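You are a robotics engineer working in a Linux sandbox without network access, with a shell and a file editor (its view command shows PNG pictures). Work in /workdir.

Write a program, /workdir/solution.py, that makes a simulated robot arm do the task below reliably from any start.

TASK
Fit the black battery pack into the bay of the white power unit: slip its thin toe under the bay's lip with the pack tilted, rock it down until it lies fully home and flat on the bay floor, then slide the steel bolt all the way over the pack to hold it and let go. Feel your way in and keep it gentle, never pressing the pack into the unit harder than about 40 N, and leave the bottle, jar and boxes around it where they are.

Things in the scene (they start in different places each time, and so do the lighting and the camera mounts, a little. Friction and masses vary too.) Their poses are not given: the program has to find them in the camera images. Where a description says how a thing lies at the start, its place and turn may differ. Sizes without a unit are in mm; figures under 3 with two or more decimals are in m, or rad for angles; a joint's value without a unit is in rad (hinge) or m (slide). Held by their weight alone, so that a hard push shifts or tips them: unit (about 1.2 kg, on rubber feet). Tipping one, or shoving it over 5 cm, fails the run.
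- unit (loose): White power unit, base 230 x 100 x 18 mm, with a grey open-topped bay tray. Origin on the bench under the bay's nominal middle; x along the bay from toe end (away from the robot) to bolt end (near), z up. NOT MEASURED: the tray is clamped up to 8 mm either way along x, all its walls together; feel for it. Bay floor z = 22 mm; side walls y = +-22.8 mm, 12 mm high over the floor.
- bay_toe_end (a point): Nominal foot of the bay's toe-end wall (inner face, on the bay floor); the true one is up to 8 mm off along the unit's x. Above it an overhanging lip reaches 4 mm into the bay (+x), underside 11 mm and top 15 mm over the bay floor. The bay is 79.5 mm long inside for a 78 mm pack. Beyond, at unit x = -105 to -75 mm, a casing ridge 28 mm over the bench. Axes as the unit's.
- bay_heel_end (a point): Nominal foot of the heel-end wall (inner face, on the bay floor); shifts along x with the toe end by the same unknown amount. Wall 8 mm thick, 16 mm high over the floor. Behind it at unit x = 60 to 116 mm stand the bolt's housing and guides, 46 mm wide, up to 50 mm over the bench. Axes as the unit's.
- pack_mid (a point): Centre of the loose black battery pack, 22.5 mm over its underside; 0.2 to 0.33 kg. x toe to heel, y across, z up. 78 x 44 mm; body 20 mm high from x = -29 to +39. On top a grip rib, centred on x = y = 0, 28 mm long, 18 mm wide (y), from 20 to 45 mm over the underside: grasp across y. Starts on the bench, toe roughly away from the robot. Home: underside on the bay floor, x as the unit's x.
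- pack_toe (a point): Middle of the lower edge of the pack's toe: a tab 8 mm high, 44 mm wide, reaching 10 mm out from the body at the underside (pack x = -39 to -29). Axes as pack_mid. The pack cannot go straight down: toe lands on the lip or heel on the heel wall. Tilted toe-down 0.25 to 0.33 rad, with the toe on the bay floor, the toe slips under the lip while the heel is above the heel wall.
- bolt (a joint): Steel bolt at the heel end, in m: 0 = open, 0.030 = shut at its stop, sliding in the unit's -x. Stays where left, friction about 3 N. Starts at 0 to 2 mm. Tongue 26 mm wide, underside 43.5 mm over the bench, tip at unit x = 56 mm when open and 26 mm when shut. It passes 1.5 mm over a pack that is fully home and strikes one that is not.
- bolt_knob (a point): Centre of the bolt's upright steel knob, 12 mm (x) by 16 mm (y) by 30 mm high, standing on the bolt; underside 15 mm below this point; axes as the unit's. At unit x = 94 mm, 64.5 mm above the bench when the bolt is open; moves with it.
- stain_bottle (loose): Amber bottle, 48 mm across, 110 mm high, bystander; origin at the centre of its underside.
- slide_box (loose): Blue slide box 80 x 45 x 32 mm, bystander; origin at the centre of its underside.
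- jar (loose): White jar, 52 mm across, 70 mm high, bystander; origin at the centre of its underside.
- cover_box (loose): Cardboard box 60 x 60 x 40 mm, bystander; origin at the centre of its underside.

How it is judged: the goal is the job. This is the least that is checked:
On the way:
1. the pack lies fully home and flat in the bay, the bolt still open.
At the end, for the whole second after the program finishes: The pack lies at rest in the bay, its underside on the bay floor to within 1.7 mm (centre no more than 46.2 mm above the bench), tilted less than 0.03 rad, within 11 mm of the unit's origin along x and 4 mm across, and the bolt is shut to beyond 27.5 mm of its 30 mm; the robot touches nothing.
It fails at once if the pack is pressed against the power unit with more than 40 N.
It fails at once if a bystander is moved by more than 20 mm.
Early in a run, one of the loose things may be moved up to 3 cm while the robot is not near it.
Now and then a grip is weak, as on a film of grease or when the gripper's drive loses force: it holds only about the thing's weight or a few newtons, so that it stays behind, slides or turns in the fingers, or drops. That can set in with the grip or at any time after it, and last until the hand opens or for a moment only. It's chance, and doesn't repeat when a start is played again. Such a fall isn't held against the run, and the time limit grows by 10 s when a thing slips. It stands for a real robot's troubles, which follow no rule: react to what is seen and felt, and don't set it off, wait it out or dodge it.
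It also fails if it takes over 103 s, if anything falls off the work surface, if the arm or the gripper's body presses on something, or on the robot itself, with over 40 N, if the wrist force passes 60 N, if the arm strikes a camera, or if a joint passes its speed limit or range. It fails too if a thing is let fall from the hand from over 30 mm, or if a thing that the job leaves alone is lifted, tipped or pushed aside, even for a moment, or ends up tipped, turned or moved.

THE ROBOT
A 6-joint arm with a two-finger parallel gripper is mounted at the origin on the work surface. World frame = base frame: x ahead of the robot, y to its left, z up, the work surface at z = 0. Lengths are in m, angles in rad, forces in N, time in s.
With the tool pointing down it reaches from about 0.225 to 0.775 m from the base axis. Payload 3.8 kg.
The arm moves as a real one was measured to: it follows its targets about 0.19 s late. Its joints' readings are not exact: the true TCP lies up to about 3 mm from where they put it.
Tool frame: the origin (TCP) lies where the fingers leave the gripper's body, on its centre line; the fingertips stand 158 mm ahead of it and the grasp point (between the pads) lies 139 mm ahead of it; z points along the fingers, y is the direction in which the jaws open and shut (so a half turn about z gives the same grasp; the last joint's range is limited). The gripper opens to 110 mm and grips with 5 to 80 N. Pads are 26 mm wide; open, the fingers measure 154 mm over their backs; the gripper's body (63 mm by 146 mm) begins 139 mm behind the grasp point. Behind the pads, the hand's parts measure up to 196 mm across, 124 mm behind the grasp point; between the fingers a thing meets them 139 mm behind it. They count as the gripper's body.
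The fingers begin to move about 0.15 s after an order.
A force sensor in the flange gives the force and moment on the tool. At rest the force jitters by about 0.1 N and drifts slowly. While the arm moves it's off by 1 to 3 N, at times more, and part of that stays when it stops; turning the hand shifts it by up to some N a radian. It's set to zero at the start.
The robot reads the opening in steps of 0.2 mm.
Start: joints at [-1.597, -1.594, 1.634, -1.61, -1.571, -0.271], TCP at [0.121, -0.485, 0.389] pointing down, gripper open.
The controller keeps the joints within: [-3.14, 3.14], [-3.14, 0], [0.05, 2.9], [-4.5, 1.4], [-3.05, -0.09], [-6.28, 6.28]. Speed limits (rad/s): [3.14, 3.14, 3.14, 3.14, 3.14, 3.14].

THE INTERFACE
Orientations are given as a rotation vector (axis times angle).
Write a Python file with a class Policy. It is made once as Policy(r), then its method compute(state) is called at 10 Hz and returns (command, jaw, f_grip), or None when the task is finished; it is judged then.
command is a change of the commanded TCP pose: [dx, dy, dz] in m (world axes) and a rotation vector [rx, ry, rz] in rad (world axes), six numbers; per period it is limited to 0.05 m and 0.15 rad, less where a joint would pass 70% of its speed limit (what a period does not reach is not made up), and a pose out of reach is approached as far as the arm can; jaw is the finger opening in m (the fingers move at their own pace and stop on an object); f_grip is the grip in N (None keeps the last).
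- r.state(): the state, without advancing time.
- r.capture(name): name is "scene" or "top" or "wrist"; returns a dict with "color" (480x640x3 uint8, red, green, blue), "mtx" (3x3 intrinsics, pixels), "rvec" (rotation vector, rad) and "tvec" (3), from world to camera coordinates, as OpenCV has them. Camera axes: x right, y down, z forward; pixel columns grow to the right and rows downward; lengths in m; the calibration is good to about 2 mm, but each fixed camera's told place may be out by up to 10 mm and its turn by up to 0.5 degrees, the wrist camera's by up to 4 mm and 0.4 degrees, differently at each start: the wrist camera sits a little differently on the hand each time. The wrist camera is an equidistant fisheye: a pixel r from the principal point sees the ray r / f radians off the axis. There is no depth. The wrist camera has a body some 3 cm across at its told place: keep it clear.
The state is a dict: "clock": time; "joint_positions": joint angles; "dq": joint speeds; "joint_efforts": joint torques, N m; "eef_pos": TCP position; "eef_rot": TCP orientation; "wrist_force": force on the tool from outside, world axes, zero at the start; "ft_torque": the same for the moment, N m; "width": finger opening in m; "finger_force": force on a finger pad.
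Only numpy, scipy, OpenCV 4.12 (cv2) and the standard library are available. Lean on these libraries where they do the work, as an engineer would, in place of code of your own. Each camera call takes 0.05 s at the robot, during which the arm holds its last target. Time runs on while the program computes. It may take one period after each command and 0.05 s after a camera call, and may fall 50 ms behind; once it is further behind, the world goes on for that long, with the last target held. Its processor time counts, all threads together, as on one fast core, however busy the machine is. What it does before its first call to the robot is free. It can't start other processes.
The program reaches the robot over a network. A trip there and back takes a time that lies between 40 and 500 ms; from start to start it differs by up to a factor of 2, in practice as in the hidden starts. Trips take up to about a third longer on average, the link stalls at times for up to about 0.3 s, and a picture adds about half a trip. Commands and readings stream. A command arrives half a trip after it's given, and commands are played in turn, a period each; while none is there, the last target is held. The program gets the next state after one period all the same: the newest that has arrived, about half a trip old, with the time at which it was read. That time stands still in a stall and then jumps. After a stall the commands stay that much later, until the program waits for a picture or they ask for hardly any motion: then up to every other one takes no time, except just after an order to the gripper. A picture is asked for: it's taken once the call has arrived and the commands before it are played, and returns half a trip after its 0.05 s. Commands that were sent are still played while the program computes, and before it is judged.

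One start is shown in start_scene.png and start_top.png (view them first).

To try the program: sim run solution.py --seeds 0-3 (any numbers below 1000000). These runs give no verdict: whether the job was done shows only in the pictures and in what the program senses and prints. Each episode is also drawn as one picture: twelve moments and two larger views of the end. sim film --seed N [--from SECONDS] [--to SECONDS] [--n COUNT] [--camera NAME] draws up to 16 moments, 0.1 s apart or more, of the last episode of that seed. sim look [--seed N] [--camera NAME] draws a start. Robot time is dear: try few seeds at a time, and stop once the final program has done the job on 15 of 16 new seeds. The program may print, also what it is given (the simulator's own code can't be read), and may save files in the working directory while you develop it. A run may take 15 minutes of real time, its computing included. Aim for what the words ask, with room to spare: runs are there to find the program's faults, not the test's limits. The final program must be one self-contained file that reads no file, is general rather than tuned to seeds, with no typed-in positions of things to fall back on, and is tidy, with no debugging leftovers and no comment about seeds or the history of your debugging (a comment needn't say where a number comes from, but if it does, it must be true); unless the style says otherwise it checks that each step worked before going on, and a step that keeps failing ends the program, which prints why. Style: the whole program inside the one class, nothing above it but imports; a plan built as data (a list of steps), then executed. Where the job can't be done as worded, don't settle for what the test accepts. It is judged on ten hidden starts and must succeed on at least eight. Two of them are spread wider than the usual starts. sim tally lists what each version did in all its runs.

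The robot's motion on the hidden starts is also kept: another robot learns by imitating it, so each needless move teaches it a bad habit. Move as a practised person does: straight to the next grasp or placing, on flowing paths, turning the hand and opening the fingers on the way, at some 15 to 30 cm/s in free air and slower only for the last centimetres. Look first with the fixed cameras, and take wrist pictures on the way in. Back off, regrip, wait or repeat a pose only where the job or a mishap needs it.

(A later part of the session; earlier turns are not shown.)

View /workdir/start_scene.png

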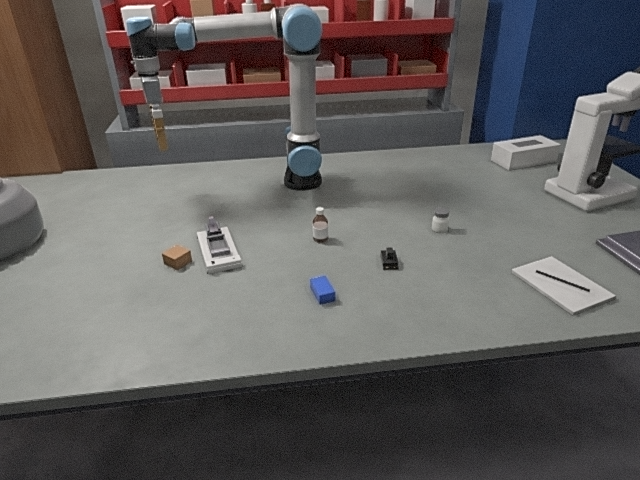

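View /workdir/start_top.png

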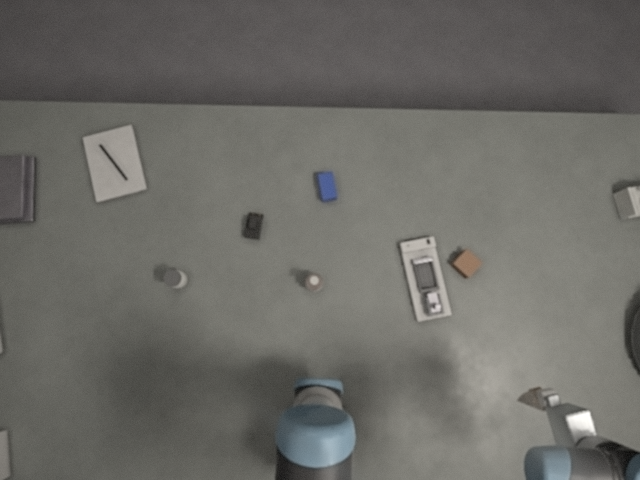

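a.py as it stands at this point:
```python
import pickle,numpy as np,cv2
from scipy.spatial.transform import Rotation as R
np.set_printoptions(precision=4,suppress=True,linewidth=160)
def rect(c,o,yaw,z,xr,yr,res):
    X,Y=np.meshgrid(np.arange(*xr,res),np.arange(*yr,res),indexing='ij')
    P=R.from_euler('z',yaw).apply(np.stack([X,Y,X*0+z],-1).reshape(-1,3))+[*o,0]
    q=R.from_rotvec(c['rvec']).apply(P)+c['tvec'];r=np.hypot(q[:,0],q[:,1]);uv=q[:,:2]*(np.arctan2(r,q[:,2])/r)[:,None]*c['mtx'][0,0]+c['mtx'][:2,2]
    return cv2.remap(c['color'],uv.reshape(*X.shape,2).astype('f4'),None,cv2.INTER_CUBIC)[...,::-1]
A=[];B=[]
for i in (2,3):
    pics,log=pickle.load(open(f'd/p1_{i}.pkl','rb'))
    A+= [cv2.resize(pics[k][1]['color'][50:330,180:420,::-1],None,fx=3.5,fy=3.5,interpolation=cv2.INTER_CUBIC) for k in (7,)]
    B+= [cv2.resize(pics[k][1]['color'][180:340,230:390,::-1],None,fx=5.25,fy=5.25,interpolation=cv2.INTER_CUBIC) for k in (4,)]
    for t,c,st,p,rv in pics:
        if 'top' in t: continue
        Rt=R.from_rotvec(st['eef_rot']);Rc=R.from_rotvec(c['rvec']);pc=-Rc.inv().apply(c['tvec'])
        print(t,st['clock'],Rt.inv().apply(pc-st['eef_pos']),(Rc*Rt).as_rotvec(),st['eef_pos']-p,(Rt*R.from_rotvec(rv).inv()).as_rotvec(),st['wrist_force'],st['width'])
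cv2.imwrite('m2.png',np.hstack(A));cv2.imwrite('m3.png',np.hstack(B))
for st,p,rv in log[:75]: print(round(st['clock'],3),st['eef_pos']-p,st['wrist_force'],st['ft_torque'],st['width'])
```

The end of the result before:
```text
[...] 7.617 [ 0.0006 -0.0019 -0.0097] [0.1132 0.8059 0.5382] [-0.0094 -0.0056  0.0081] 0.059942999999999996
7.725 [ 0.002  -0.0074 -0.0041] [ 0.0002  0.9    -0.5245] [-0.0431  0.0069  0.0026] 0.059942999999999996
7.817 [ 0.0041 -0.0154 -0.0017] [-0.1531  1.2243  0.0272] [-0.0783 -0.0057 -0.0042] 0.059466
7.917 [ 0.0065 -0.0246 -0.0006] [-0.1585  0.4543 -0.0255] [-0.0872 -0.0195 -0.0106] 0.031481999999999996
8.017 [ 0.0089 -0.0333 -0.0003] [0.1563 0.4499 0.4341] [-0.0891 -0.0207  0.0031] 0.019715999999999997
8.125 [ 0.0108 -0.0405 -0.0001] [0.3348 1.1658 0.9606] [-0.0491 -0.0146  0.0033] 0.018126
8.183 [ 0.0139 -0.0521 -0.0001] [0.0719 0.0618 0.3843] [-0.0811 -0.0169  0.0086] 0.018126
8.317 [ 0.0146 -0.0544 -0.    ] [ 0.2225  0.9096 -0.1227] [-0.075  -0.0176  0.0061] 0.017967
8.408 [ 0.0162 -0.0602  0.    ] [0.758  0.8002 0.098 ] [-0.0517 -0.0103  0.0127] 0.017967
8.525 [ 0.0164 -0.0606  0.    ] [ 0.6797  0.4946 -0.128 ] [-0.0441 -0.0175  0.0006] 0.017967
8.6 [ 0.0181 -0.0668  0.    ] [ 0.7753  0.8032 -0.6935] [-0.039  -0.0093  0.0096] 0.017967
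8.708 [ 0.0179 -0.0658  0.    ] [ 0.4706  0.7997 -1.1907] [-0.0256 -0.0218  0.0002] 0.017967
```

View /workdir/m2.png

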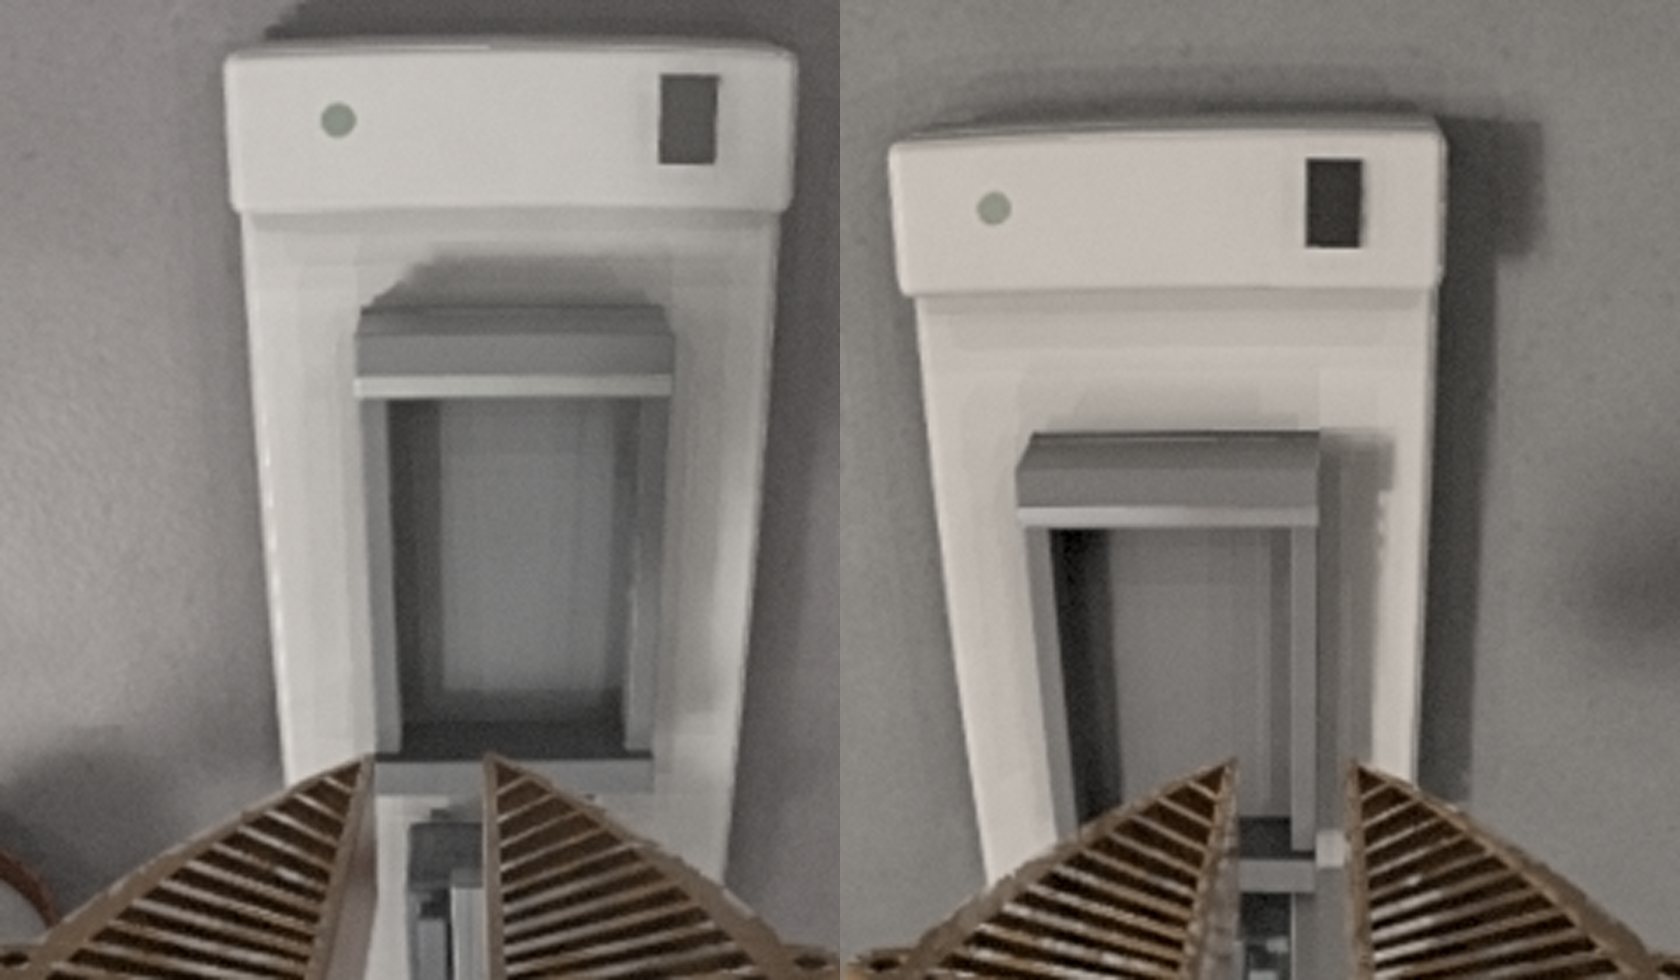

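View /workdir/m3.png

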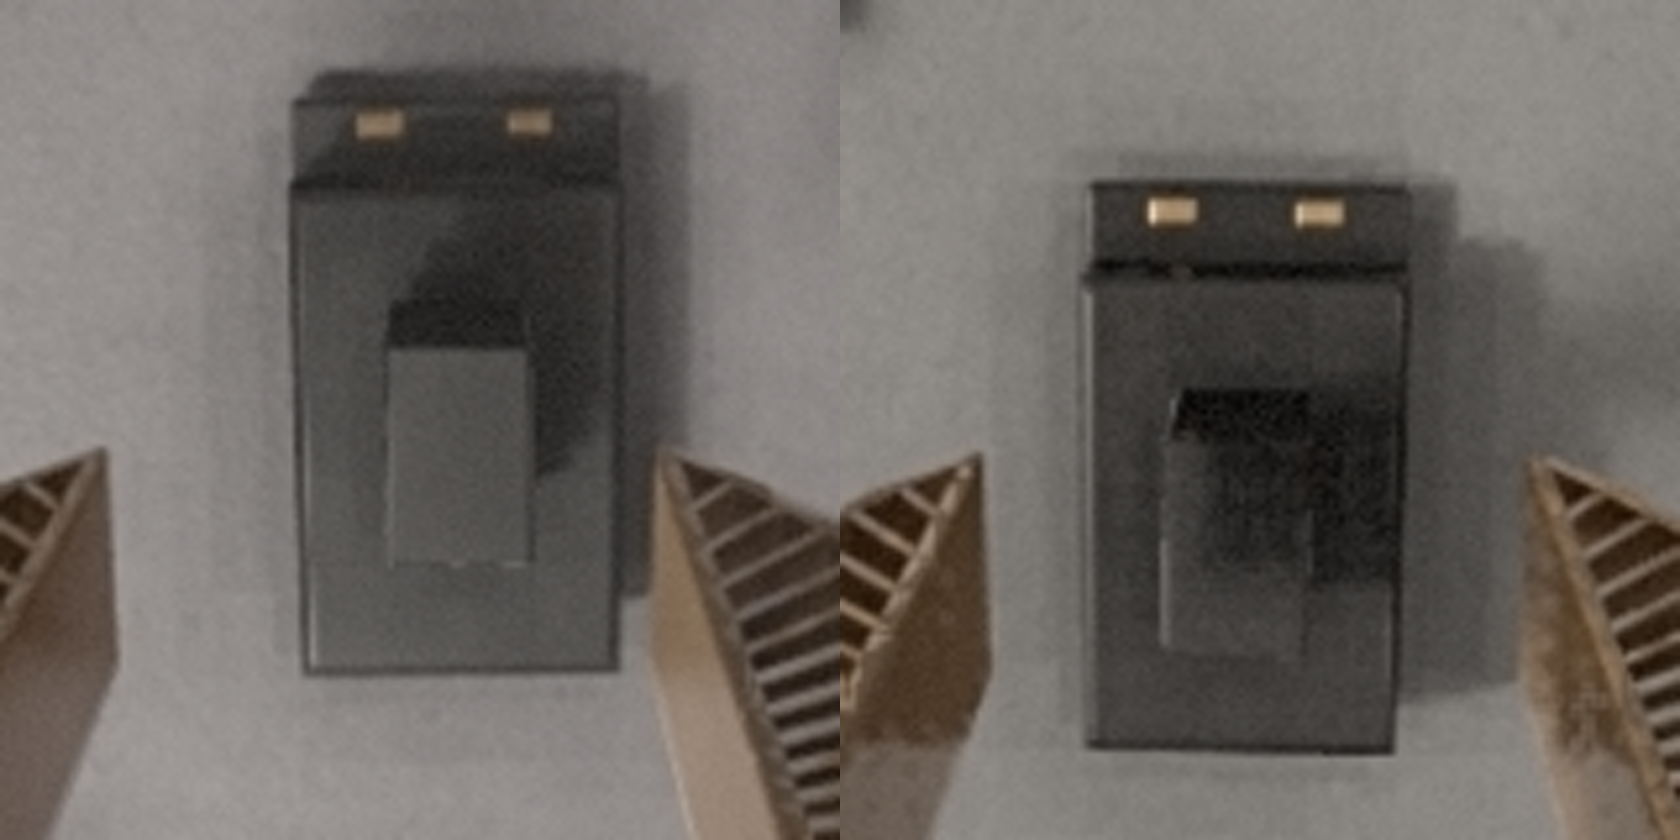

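```bash
cd /workdir; mkdir -p L; for s in $(seq 10 49); do f=$(sim look --seed $s --camera wrist | awk '{print $2}'); mv $f L/w$s.png;  f=$(sim look --seed $s --camera top | awk '{print $2}'); mv $f L/t$s.png; done; python3 -c "
import cv2,numpy as np
I=[cv2.imread(f'L/t{i}.png')[130:370,110:530] for i in range(10,40)]
cv2.imwrite('m.png',np.vstack([np.hstack(I[k:k+5]) for k in range(0,30,5)]))
I=[cv2.resize(cv2.imread(f'L/w{i}.png')[240:440,100:520],None,fx=2.3,fy=2.3,interpolation=cv2.INTER_CUBIC) for i in range(10,16)]
cv2.imwrite('m2.png',np.vstack([np.hstack(I[k:k+2]) for k in range(0,6,2)]))"; sim tally
```

View /workdir/m.png

View /workdir/m2.png

```text
version 1, probe0.py: 2 runs, on seeds 1-2; peak wrist force 0 N, highest fall 0 mm, largest shift of a thing to be left alone 0 mm
version 2, probe1.py: 2 runs, on seeds 1-2; peak wrist force 1 N, highest fall 0 mm, largest shift of a thing to be left alone 0 mm
The program as it stands hasn't run.
```

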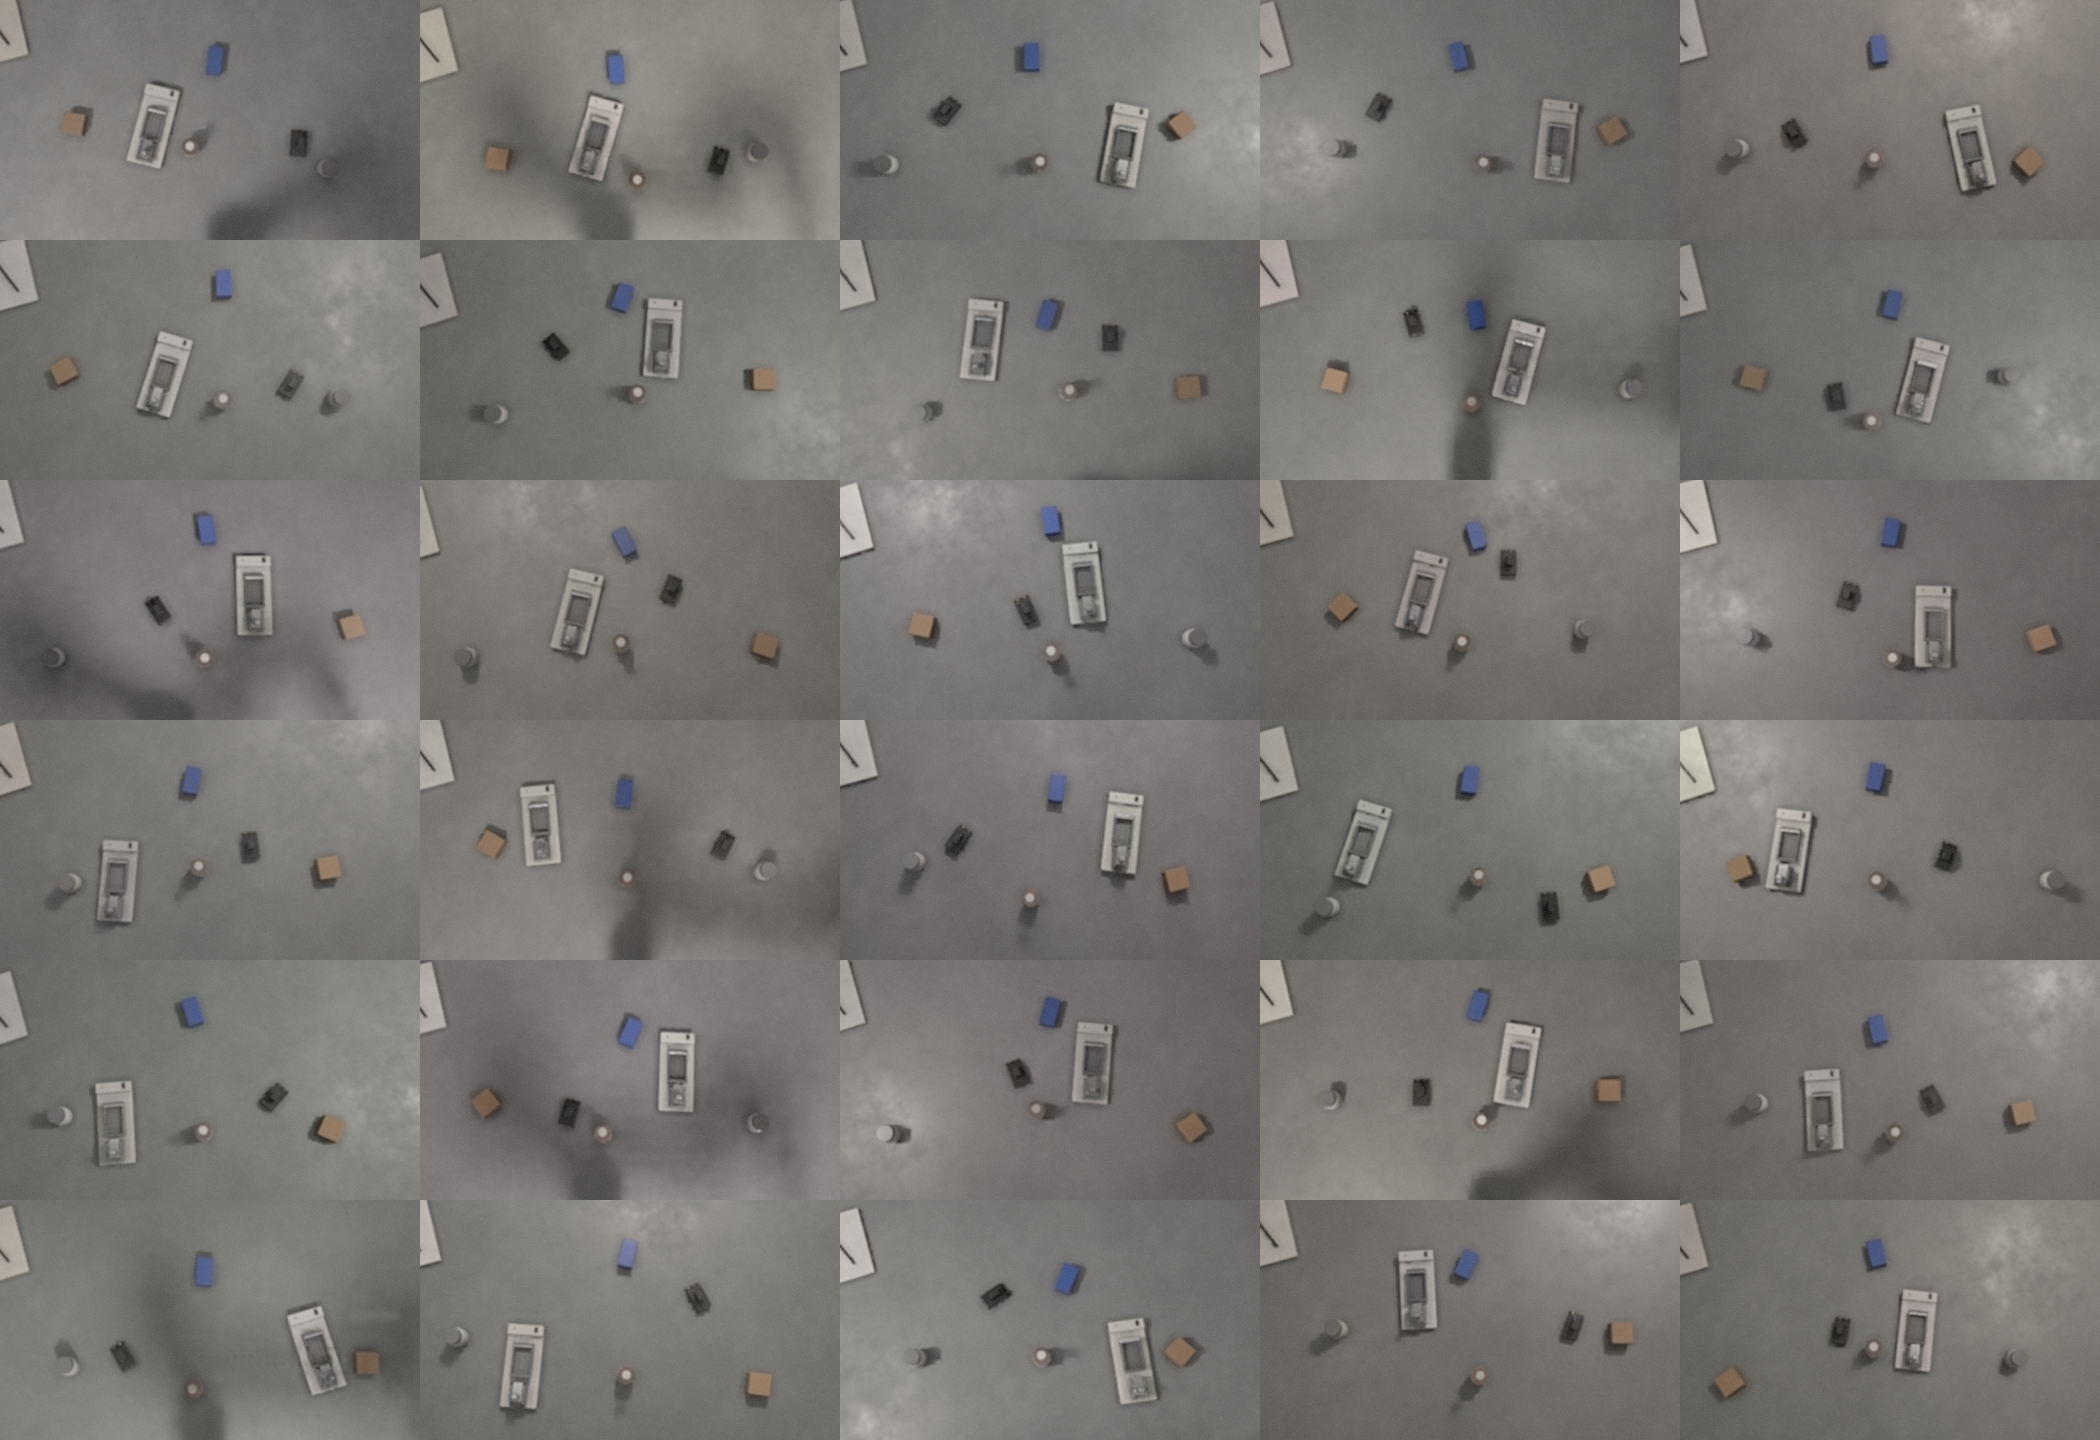

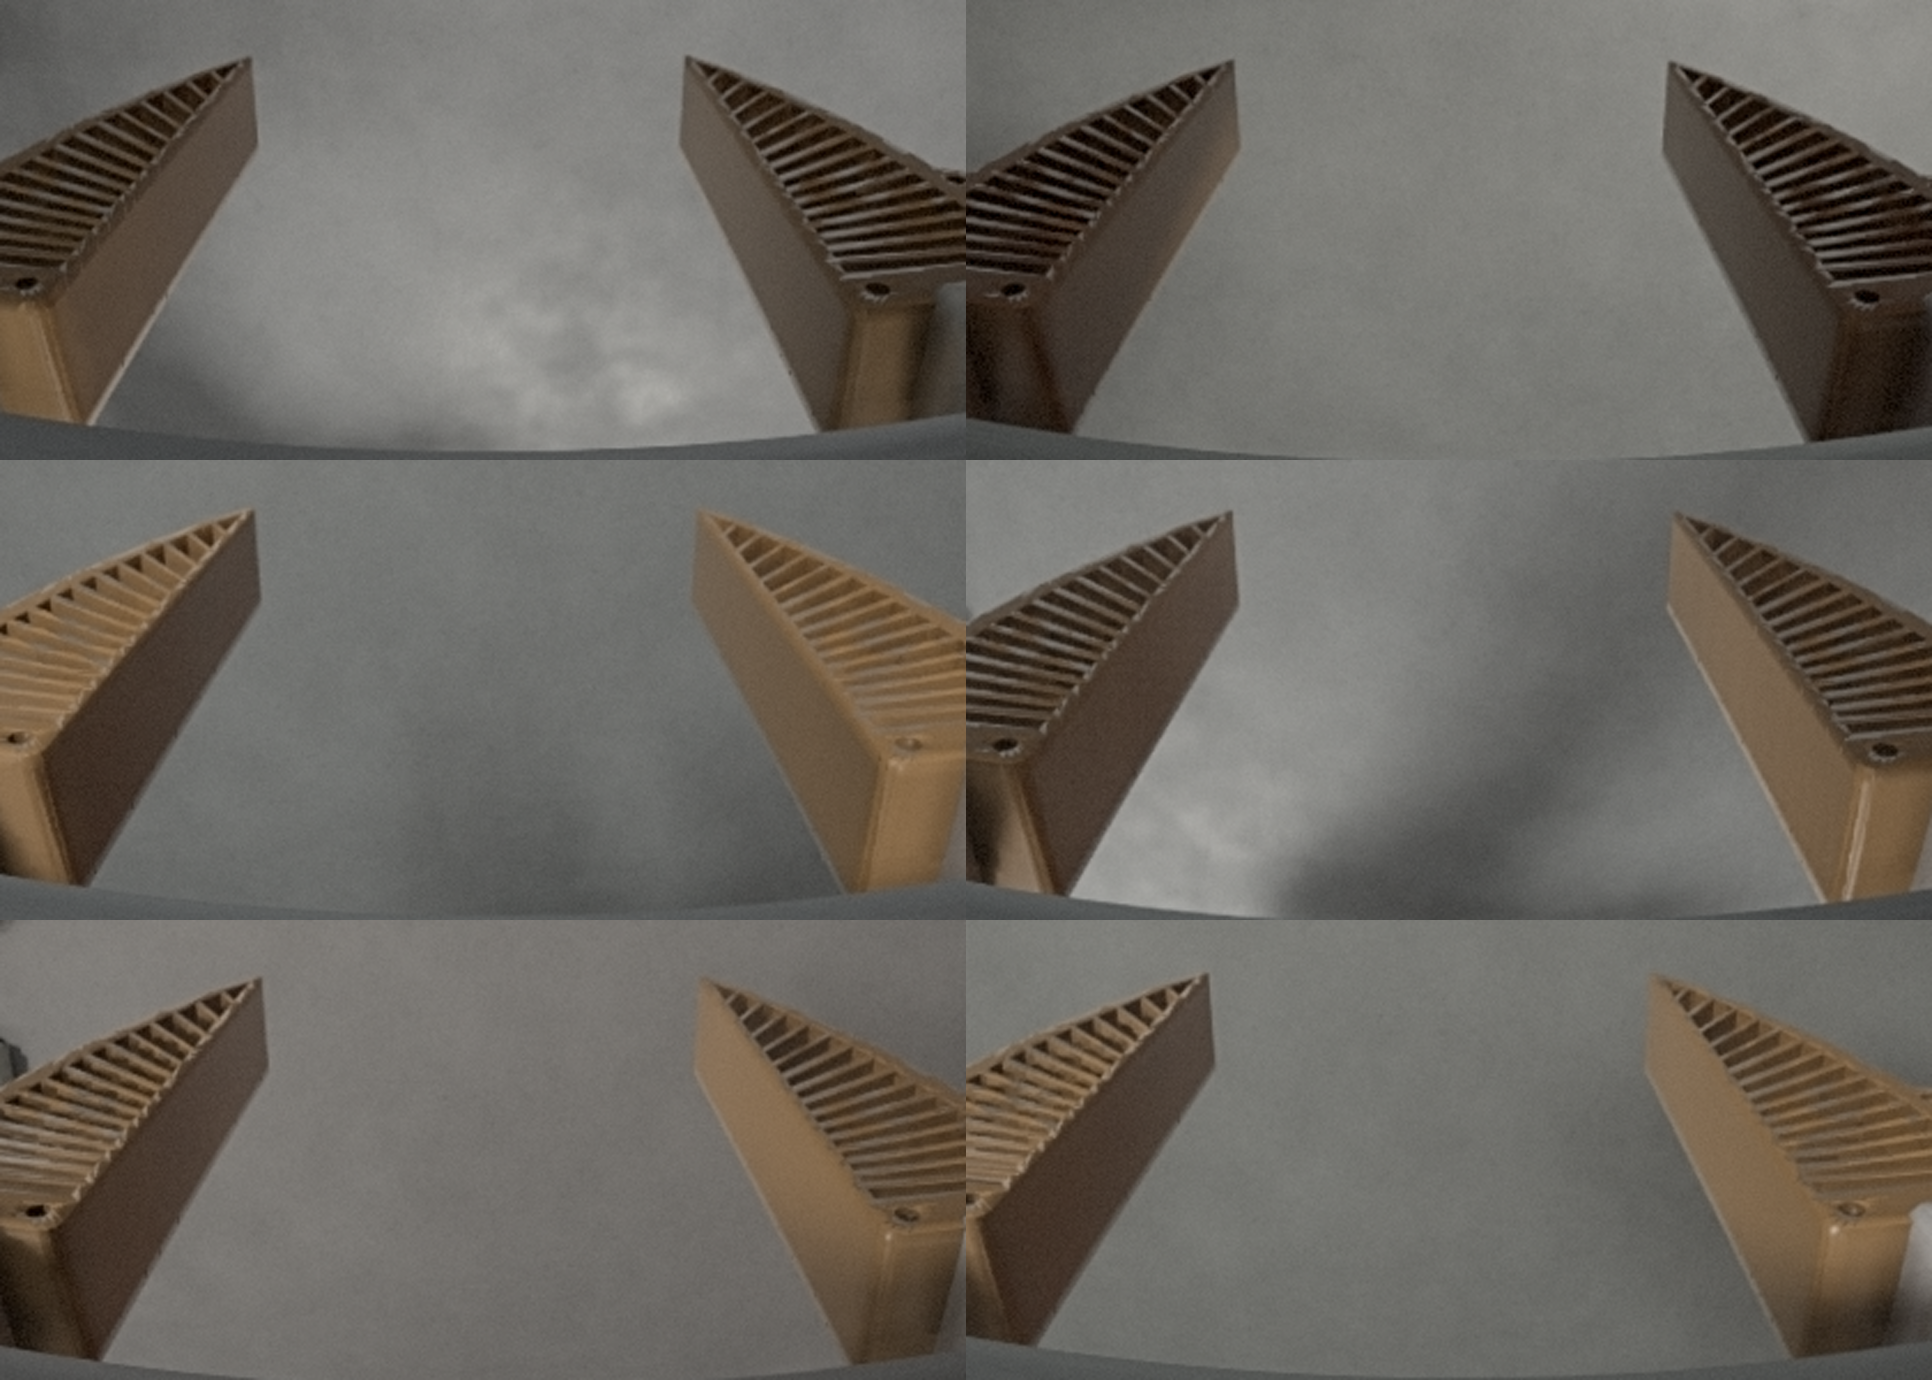

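```bash
cd /workdir; cat > a.py <<'E'
import pickle,numpy as np,cv2
from scipy.spatial.transform import Rotation as R
np.set_printoptions(precision=2,suppress=True,linewidth=160)
o=pickle.load(open('d/p0_0.pkl','rb'));c=o['wrist'];Rt=R.from_rotvec(o['st']['eef_rot']);pt=o['st']['eef_pos']
Rc=R.from_rotvec(c['rvec'])*Rt;tc=R.from_rotvec(c['rvec']).apply(pt)+c['tvec'];K=c['mtx']
pc=-Rc.inv().apply(tc)
def back(uv,ax,val):
    d=(np.array(uv)-K[:2,2])/K[0,0];r=np.linalg.norm(d);v=Rc.inv().apply([*(d/r*np.sin(r)),np.cos(r)]);return (pc+v*(val-pc[ax])/v[ax])*1000
I=[cv2.imread(f'L/w{i}.png').astype('f4') for i in range(10,50)]
def G(im): 
    b=im[...,0]/cv2.GaussianBlur(im[...,2],(0,0),.7);return cv2.GaussianBlur(b/np.median(b),(0,0),.8)
ref=G(I[3]);Ws=[];mask=np.zeros((480,640),'u1');mask[250:410,110:500]=1
for im in I:
    W=np.eye(2,3,dtype='f4');_,W=cv2.findTransformECC(ref[250:400,110:500],G(im)[250:400,110:500],W,cv2.MOTION_AFFINE,(3,100,1e-5),None,5);W[:,2]+=np.array([110,250])-W[:,:2]@[110,250];Ws.append(np.vstack([W,[0,0,1]]))
Wm=np.mean(Ws,0);print(np.std([W@[305,270,1] for W in Ws],0),np.std([W[0,0] for W in Ws]),np.std([W[1,0] for W in Ws]))
M=np.mean([cv2.warpAffine(im,(W@np.linalg.inv(Wm))[:2],(640,480),flags=cv2.WARP_INVERSE_MAP|cv2.INTER_CUBIC) for im,W in zip(I,Ws)],0)
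B=cv2.GaussianBlur(M[...,0],(0,0),.6)
def pk(g):
    i=np.argmax(g[1:-1])+1;return i+.5*(g[i-1]-g[i+1])/(g[i-1]-2*g[i]+g[i+1])
for v in list(range(270,304,6))+list(range(310,420,15)):
    g=np.gradient(B[v]);u0=200 if v<305 else int(212-(v-305)*.62)-8;u1=390 if v<305 else int(396+(v-305)*.5)-8
    l=u0+pk(g[u0:u0+20]);r=u1+pk(-g[u1:u1+20])
    if v<305: print(v,back([l,v],2,.158),back([r,v],2,.158), back([l,v],1,.05525))
    else: print(v,back([l,v],0,.013),back([r,v],0,.013),back([l,v],1,.05525),back([r,v],1,-.05525))
for d in range(4,110,12):
    out=[]
    for u in(208-d,399+d):
        v0=int(265+d*.42)-8;v=v0+pk(-np.gradient(B[:,u])[v0:v0+14]);out.append(back([u,v],0,-.013))
    print(*out)
cv2.imwrite('m.png',cv2.resize(M[240:440,100:520],None,fx=4,fy=4,interpolation=cv2.INTER_CUBIC))
E
python3 a.py
```

```text
[2.7 2.3 0. ] 0.021160340842560705 0.009133795412460288
270 [ -8.54  63.88 158.  ] [ -8.76 -56.43 158.  ] [-17.24  55.25 129.81]
276 [ -4.92  56.6  158.  ] [ -5.1  -53.26 158.  ] [ -6.52  55.25 153.08]
282 [ -1.16  56.6  158.  ] [ -1.38 -53.32 158.  ] [ -2.84  55.25 153.08]
288 [  2.63  56.55 158.  ] [  2.38 -53.32 158.  ] [  0.93  55.25 153.25]
294 [  6.46  56.59 158.  ] [  6.23 -55.76 158.  ] [  4.62  55.25 153.1 ]
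300 [ 10.33  56.59 158.  ] [ 10.07 -55.1  158.  ] [  8.4   55.25 153.09]
310 [ 13.    58.15 148.5 ] [ 13.  -56.6 149.3] [  8.81  55.25 138.62] [ 10.68 -55.25 143.8 ]
325 [ 13.    57.96 127.33] [ 13.   -56.48 128.27] [  9.07  55.25 118.98] [ 10.88 -55.25 123.73]
340 [ 13.    57.93 109.22] [ 13.   -56.45 110.3 ] [  9.11  55.25 101.74] [ 10.93 -55.25 106.29]
355 [13.   57.94 93.49] [ 13.   -56.44  94.73] [ 9.1  55.25 86.67] [ 10.95 -55.25  91.11]
370 [13.   57.95 79.66] [ 13.   -56.43  81.06] [ 9.08 55.25 73.4 ] [ 10.96 -55.25  77.76]
385 [13.   57.89 67.36] [ 13.   -56.55  68.9 ] [ 9.16 55.25 61.76] [ 10.76 -55.25  65.59]
400 [13.   57.95 56.3 ] [ 13.   -56.39  58.03] [ 9.08 55.25 51.05] [ 11.03 -55.25  55.37]
415 [13.   57.55 46.37] [ 13.   -56.32  48.19] [ 9.64 55.25 42.24] [ 11.15 -55.25  45.88]
[-13.    61.12 156.44] [-13.   -56.53 164.58]
[-13.    65.73 147.09] [-13.   -61.14 152.8 ]
[-13.    69.57 136.81] [-13.   -65.41 141.95]
[-13.    73.55 128.25] [-13.   -69.43 132.14]
[-13.    77.64 120.97] [-13.   -73.52 123.94]
[-13.    78.62 107.21] [-13.   -75.25 110.31]
[-13.    81.94 100.04] [-13.   -81.37 109.58]
[-13.    87.58  98.16] [-13.   -84.15 100.81]
[-13.    84.8   80.32] [-13.   -82.47  83.23]
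[ WARN:0@5.655] global loadsave.cpp:1063 imwrite_ Unsupported depth image for selected encoder is fallbacked to CV_8U.
```

```bash
cd /workdir; cat > vis.py <<'E'
import numpy as np, cv2
from scipy.spatial.transform import Rotation
from scipy.optimize import least_squares
class V:
    @staticmethod
    def frame(pos=(0, 0, 0), rotvec=(0, 0, 0)):
        T = np.eye(4)
        T[:3, :3] = cv2.Rodrigues(np.array(rotvec, float))[0]
        T[:3, 3] = pos
        return T
    @staticmethod
    def place(T, points):
        return np.asarray(points) @ T[:3, :3].T + T[:3, 3]
    def project(self, pic, points):
        q = self.place(pic["view"], points)
        r = np.hypot(q[..., 0], q[..., 1]) + 1e-12
        gain = np.arctan2(r, q[..., 2]) / r if pic["fisheye"] else 1 / q[..., 2]
        return q[..., :2] * gain[..., None] * np.diag(pic["mtx"])[:2] + pic["mtx"][:2, 2]
    @staticmethod
    def sample(image, uv):
        flat = uv.reshape(len(uv), -1, 2).astype(np.float32)
        out = cv2.remap(image, flat, None, cv2.INTER_LINEAR, borderMode=cv2.BORDER_REPLICATE)
        return out.reshape(uv.shape[:-1] + image.shape[2:])
    @staticmethod
    def pieces(edges, length=7):
        ends, signs = [], []
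        for a, b, sign in edges:
            cuts = np.linspace(a, b, max(2, round(np.linalg.norm(np.subtract(b, a)) / length) + 1))
            ends += zip(cuts[:-1], cuts[1:])
            signs += [sign] * (len(cuts) - 1)
        return np.array(ends) / 1000, np.array(signs)
    def fit(self, pic, image, model, prior, sigma, spans, start=None):
        ends, signs = model
        sigma = np.array(sigma, float)
        pose = lambda x: prior @ self.frame(x[:3] * sigma[:3], x[3:] * sigma[3:])
        x = np.zeros(6)
        for span in spans:
            uv = self.project(pic, self.place(pose(x), ends))
            along = uv[:, 1] - uv[:, 0]
            normal = along[:, ::-1] * [1, -1] / np.linalg.norm(along, axis=1)[:, None]
            steps = np.arange(-span - 3, span + 3.1, 0.5)
            line = uv[:, None, 0] + np.linspace(0.1, 0.9, 7)[:, None] * along[:, None]
            profile = self.sample(image, line[:, :, None] + steps[:, None] * normal[:, None, None]).mean(1)
            slope = np.gradient(profile, 0.5, axis=1)
            slope = np.where(signs[:, None] == 0, abs(slope), slope * signs[:, None]).clip(0)
            rows = np.arange(len(ends))
            shifts = np.mgrid[-span:span + .1:.5, -span:span + .1:.5].reshape(2, -1)
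            index = np.rint((normal @ shifts - steps[0]) * 2).astype(int).clip(0, len(steps) - 1)
            best = np.sqrt(slope)[rows[:, None], index].sum(0).argmax()
            expected = normal @ shifts[:, best]
            k = (slope * np.exp(-0.5 * ((steps - expected[:, None]) / min(span, 2.5)) ** 2))[:, 2:-2].argmax(1) + 2
            for _ in range(1):
                k = (k + np.stack([slope[rows, k + j] for j in (-1, 0, 1)]).argmax(0) - 1)
            a, b, c = (slope[rows, k + j] for j in (-1, 0, 1))
            offset = steps[k] + 0.5 * (0.5 * (a - c) / np.minimum(a - 2 * b + c, -1e-6)).clip(-1, 1)
            target = uv.mean(1) + normal * offset[:, None]
            weight = (b / 0.04).clip(0, 1)
            miss = lambda x: ((self.project(pic, self.place(pose(x), ends)).mean(1) - target) * normal).sum(1)
            x = least_squares(lambda x: np.r_[miss(x) * weight / 0.4, x], x, loss="soft_l1", ftol=1e-3, diff_step=None).x
        self.dbg=(target,miss(x),b,x*sigma)
        return pose(x), np.mean((abs(miss(x)) < 1) & (weight > 0.3))
E
cat > a.py <<'E'
import pickle,numpy as np,cv2,time
from vis import *
np.set_printoptions(precision=2,suppress=True,linewidth=200)
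v=V()
o=pickle.load(open('d/p0_0.pkl','rb'));c=o['wrist'];T=v.frame(o['st']['eef_pos'],o['st']['eef_rot'])
pic=dict(c,view=v.frame(c['tvec'],c['rvec'])@T@v.frame([0,0,.158]),fisheye=True)
h=55.25;E=[]
for s in(1,-1):
    E+=[((-9,s*h,0),(10,s*h,0),s),((12,s*h,-4),(12,s*h,-85),s),((-12,s*(h+14),-28),(-12,s*(h+2),-3),s)]
m=v.pieces(E);X=[];Ms=[]
for i in range(10,50):
    im=cv2.imread(f'L/w{i}.png').astype('f4');g=np.log(cv2.GaussianBlur(im[...,0],(0,0),.7)+10)
    t=time.time();P,q=v.fit(pic,g,m,np.eye(4),[.003]*3+[.005]*3,(12,3,2));X.append(v.dbg[3]*1000);Ms.append(v.dbg[1])
    print(i,X[-1],q,round(time.time()-t,3))
print(np.mean(X,0),np.std(X,0));print(np.median(Ms,0));print(np.std(Ms,0))
E
python3 a.py
```

```text
10 [-0.17  3.39  0.04 -3.27  0.29 -1.83] 1.0 0.023
11 [ 0.86 -0.86 -0.61  5.87  1.67 -0.39] 1.0 0.018
12 [-3.32  1.26 -4.27 -4.09 -0.87  1.1 ] 1.0 0.024
13 [ -2.69  -2.05  -4.28   1.18 -15.08   3.03] 0.9210526315789473 0.022
14 [-0.8  -0.43 -3.74 -1.27 -3.67  2.13] 1.0 0.02
15 [-2.42  3.95 -5.96 -1.31  1.96  3.3 ] 1.0 0.024
16 [ -0.13   1.12  -3.53  -0.12 -10.68   0.68] 1.0 0.021
17 [-4.67  1.07 -4.55  0.48 -1.28  4.66] 1.0 0.025
18 [ 0.04  0.25 -4.51  0.82 -1.15  0.63] 1.0 0.031
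19 [ -1.81   2.77  -1.59  -3.55 -12.49   5.42] 1.0 0.03
20 [-2.12  0.97 -4.47 -4.48  2.01 -5.05] 0.9736842105263158 0.029
21 [-3.73 -0.35 -4.59  2.51 -8.89  3.82] 0.9736842105263158 0.025
22 [-1.24 -0.29 -1.53  0.95 -4.95 -1.05] 0.9736842105263158 0.023
23 [-1.16 -0.43 -7.16  3.69 -1.86  6.21] 1.0 0.026
24 [ -5.72   3.66  -0.88  -6.41 -10.98  -2.38] 1.0 0.03
25 [-0.81  2.81 -4.3  -1.1  -3.28  2.1 ] 1.0 0.025
26 [ 0.98  1.84 -2.79 -2.74  0.88  2.09] 1.0 0.021
27 [-2.88 -2.41 -2.06  5.16 -3.11  2.2 ] 1.0 0.022
28 [-4.71  1.53 -2.91  4.14 -8.94  5.19] 1.0 0.022
29 [-0.13  0.33 -3.83 -3.84 -2.71 -6.5 ] 1.0 0.021
30 [-0.25  1.07  0.76 -7.73 -9.49  0.49] 1.0 0.022
31 [-4.24 -2.5  -2.44  4.91  2.06  1.6 ] 1.0 0.023
32 [-2.79  0.96 -4.92 -3.43 -9.85  7.19] 0.9473684210526315 0.019
33 [-6.17  0.83 -1.71 -1.28  0.21  3.91] 1.0 0.027
34 [-0.01  1.33 -4.44  5.46 -3.21  2.47] 1.0 0.024
35 [ 0.14  0.28  0.56 -2.75  0.06 -5.75] 1.0 0.018
36 [ -3.26  -0.98  -0.31  -5.82 -11.48   3.71] 0.9736842105263158 0.018
37 [-1.54  1.48  0.95  1.23 -2.45 -0.41] 1.0 0.021
38 [-0.52 -0.63 -5.12  0.73 -3.21  8.46] 1.0 0.025
39 [-3.68 -1.31 -3.45 -0.77 -0.36 -0.3 ] 1.0 0.025
40 [-1.29  3.47  1.51 -5.71 -0.28 -3.69] 0.9736842105263158 0.023
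41 [-3.8   0.43 -4.97  0.89  3.51  1.3 ] 1.0 0.027
42 [ -2.46   1.57  -3.97   0.35 -11.61   3.98] 1.0 0.024
43 [-5.4   0.62 -2.77  2.6  -1.25  1.78] 1.0 0.024
44 [-1.44  2.91 -4.8  -2.43 -1.76  0.71] 1.0 0.023
45 [-0.37  0.68 -0.78  2.55 -0.66  1.13] 1.0 0.02
46 [-5.39  1.24 -1.75 -3.18 -6.92 -3.46] 1.0 0.022
47 [-3.88  0.21 -0.89  4.35 -7.62  3.33] 0.9473684210526315 0.024
48 [ -6.49   2.94  -0.95  -4.94 -12.25   2.75] 1.0 0.02
49 [-4.16 -1.11 -4.16 -0.07 -2.98  1.47] 0.9736842105263158 0.025
[-2.34  0.79 -2.78 -0.56 -4.07  1.4 ] [2.03 1.62 2.07 3.51 4.92 3.3 ]
[ 0.18  0.12  0.1  -0.16 -0.09 -0.17 -0.06 -0.12 -0.06  0.01 -0.03  0.05 -0.07 -0.02  0.1   0.15 -0.34 -0.3  -0.14 -0.18 -0.09 -0.08  0.11  0.07  0.1   0.    0.01  0.09  0.02  0.11 -0.03 -0.   -0.01
 -0.02 -0.18  0.1   0.25  0.1 ]
[0.29 0.21 0.23 0.25 0.22 0.24 0.19 0.2  0.22 0.22 0.17 0.16 0.16 0.22 0.23 0.27 0.45 0.31 0.2  0.57 0.3  0.32 0.23 0.17 0.17 0.13 0.14 0.15 0.14 0.16 0.11 0.13 0.13 0.14 0.18 0.27 0.27 0.14]
```

```bash
cd /workdir; cat > a.py <<'E'
import pickle,numpy as np,cv2,time
from vis import *
np.set_printoptions(precision=2,suppress=True,linewidth=200)
v=V()
o=pickle.load(open('d/p0_0.pkl','rb'));c=o['wrist'];T=v.frame(o['st']['eef_pos'],o['st']['eef_rot'])
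view=v.frame(c['tvec'],c['rvec'])@T
def fing(c,w,gap=0):
    h=w*500+gap;E=[]
    for s in(1,-1):
        E+=[((-9,s*h,0),(10,s*h,0),s),((12,s*h,-4),(12,s*h,-85),s),((-12,s*(h+14),-28),(-12,s*(h+2),-3),s)]
    pic=dict(c,view=view@v.frame([-.0023,0,.158-.0028]),fisheye=True)
    g=np.log(cv2.GaussianBlur(c['color'][...,2].astype('f4'),(0,0),.7)+10)
    P,q=v.fit(pic,g,v.pieces(E),np.eye(4),[.003]*3+[.005]*3,(12,3,2));print(round(w,4),v.dbg[3]*1000,q);return P
for i in (0,1):
  for gap in (0,.5):
    o=pickle.load(open(f'd/p0_{i}.pkl','rb'));fing(o['wrist'],o['st']['width'],gap)
    for t,c,st,p,rv in pickle.load(open(f'd/p1_{i+2}.pkl','rb'))[0]:
        if t[:4]=='pack':fing(c,st['width'],gap)
    print()
E
python3 a.py
```

```text
0.1105 [  2.54  -0.44   0.47  -0.49 -11.49   5.25] 1.0
0.0599 [ 1.39  3.19  0.36 -1.54 -5.4  -3.15] 0.9473684210526315
0.0599 [ 1.41  3.25  0.16 -2.9  -5.52 -2.1 ] 0.9210526315789473
0.0599 [ 1.39  3.13 -0.74 -1.11 -5.64  0.21] 0.868421052631579
0.0599 [ 1.37  3.16 -0.38 -0.66 -4.95 -2.78] 0.8947368421052632

0.1105 [  3.18  -0.37   2.74  -0.94 -13.82   5.27] 1.0
0.0599 [ 2.71  3.35  4.71 -2.6  -7.93 -1.95] 0.9473684210526315
0.0599 [ 2.67  3.39  4.53 -3.28 -8.51 -1.63] 0.9210526315789473
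0.0599 [ 2.64  3.29  3.8  -1.84 -8.49  0.16] 0.868421052631579
0.0599 [ 2.58  3.25  3.79 -0.8  -9.   -1.  ] 0.8947368421052632

0.1105 [ 1.59  3.5   0.51 -0.28 -0.76 -5.1 ] 1.0
0.0599 [ 2.82 -0.32  0.92  1.52 -4.05  7.55] 0.9736842105263158
0.0599 [ 2.8  -0.25  0.54  1.34 -3.9   5.53] 0.9736842105263158
0.0599 [ 2.78 -0.32  0.24  1.89 -2.39  7.56] 0.9736842105263158
0.0599 [ 2.78 -0.28  0.13  1.94 -1.54  6.04] 0.9473684210526315

0.1105 [ 2.25  3.58  2.74 -0.53 -2.49 -5.07] 1.0
0.0599 [ 4.11 -0.23  5.17  1.47 -5.11  6.22] 0.9736842105263158
0.0599 [ 4.02 -0.19  4.73  1.38 -6.15  5.86] 0.9473684210526315
0.0599 [ 4.04 -0.24  4.71  1.79 -5.63  6.54] 0.9736842105263158
0.0599 [ 4.07 -0.17  4.54  1.51 -4.02  4.65] 0.9473684210526315
```

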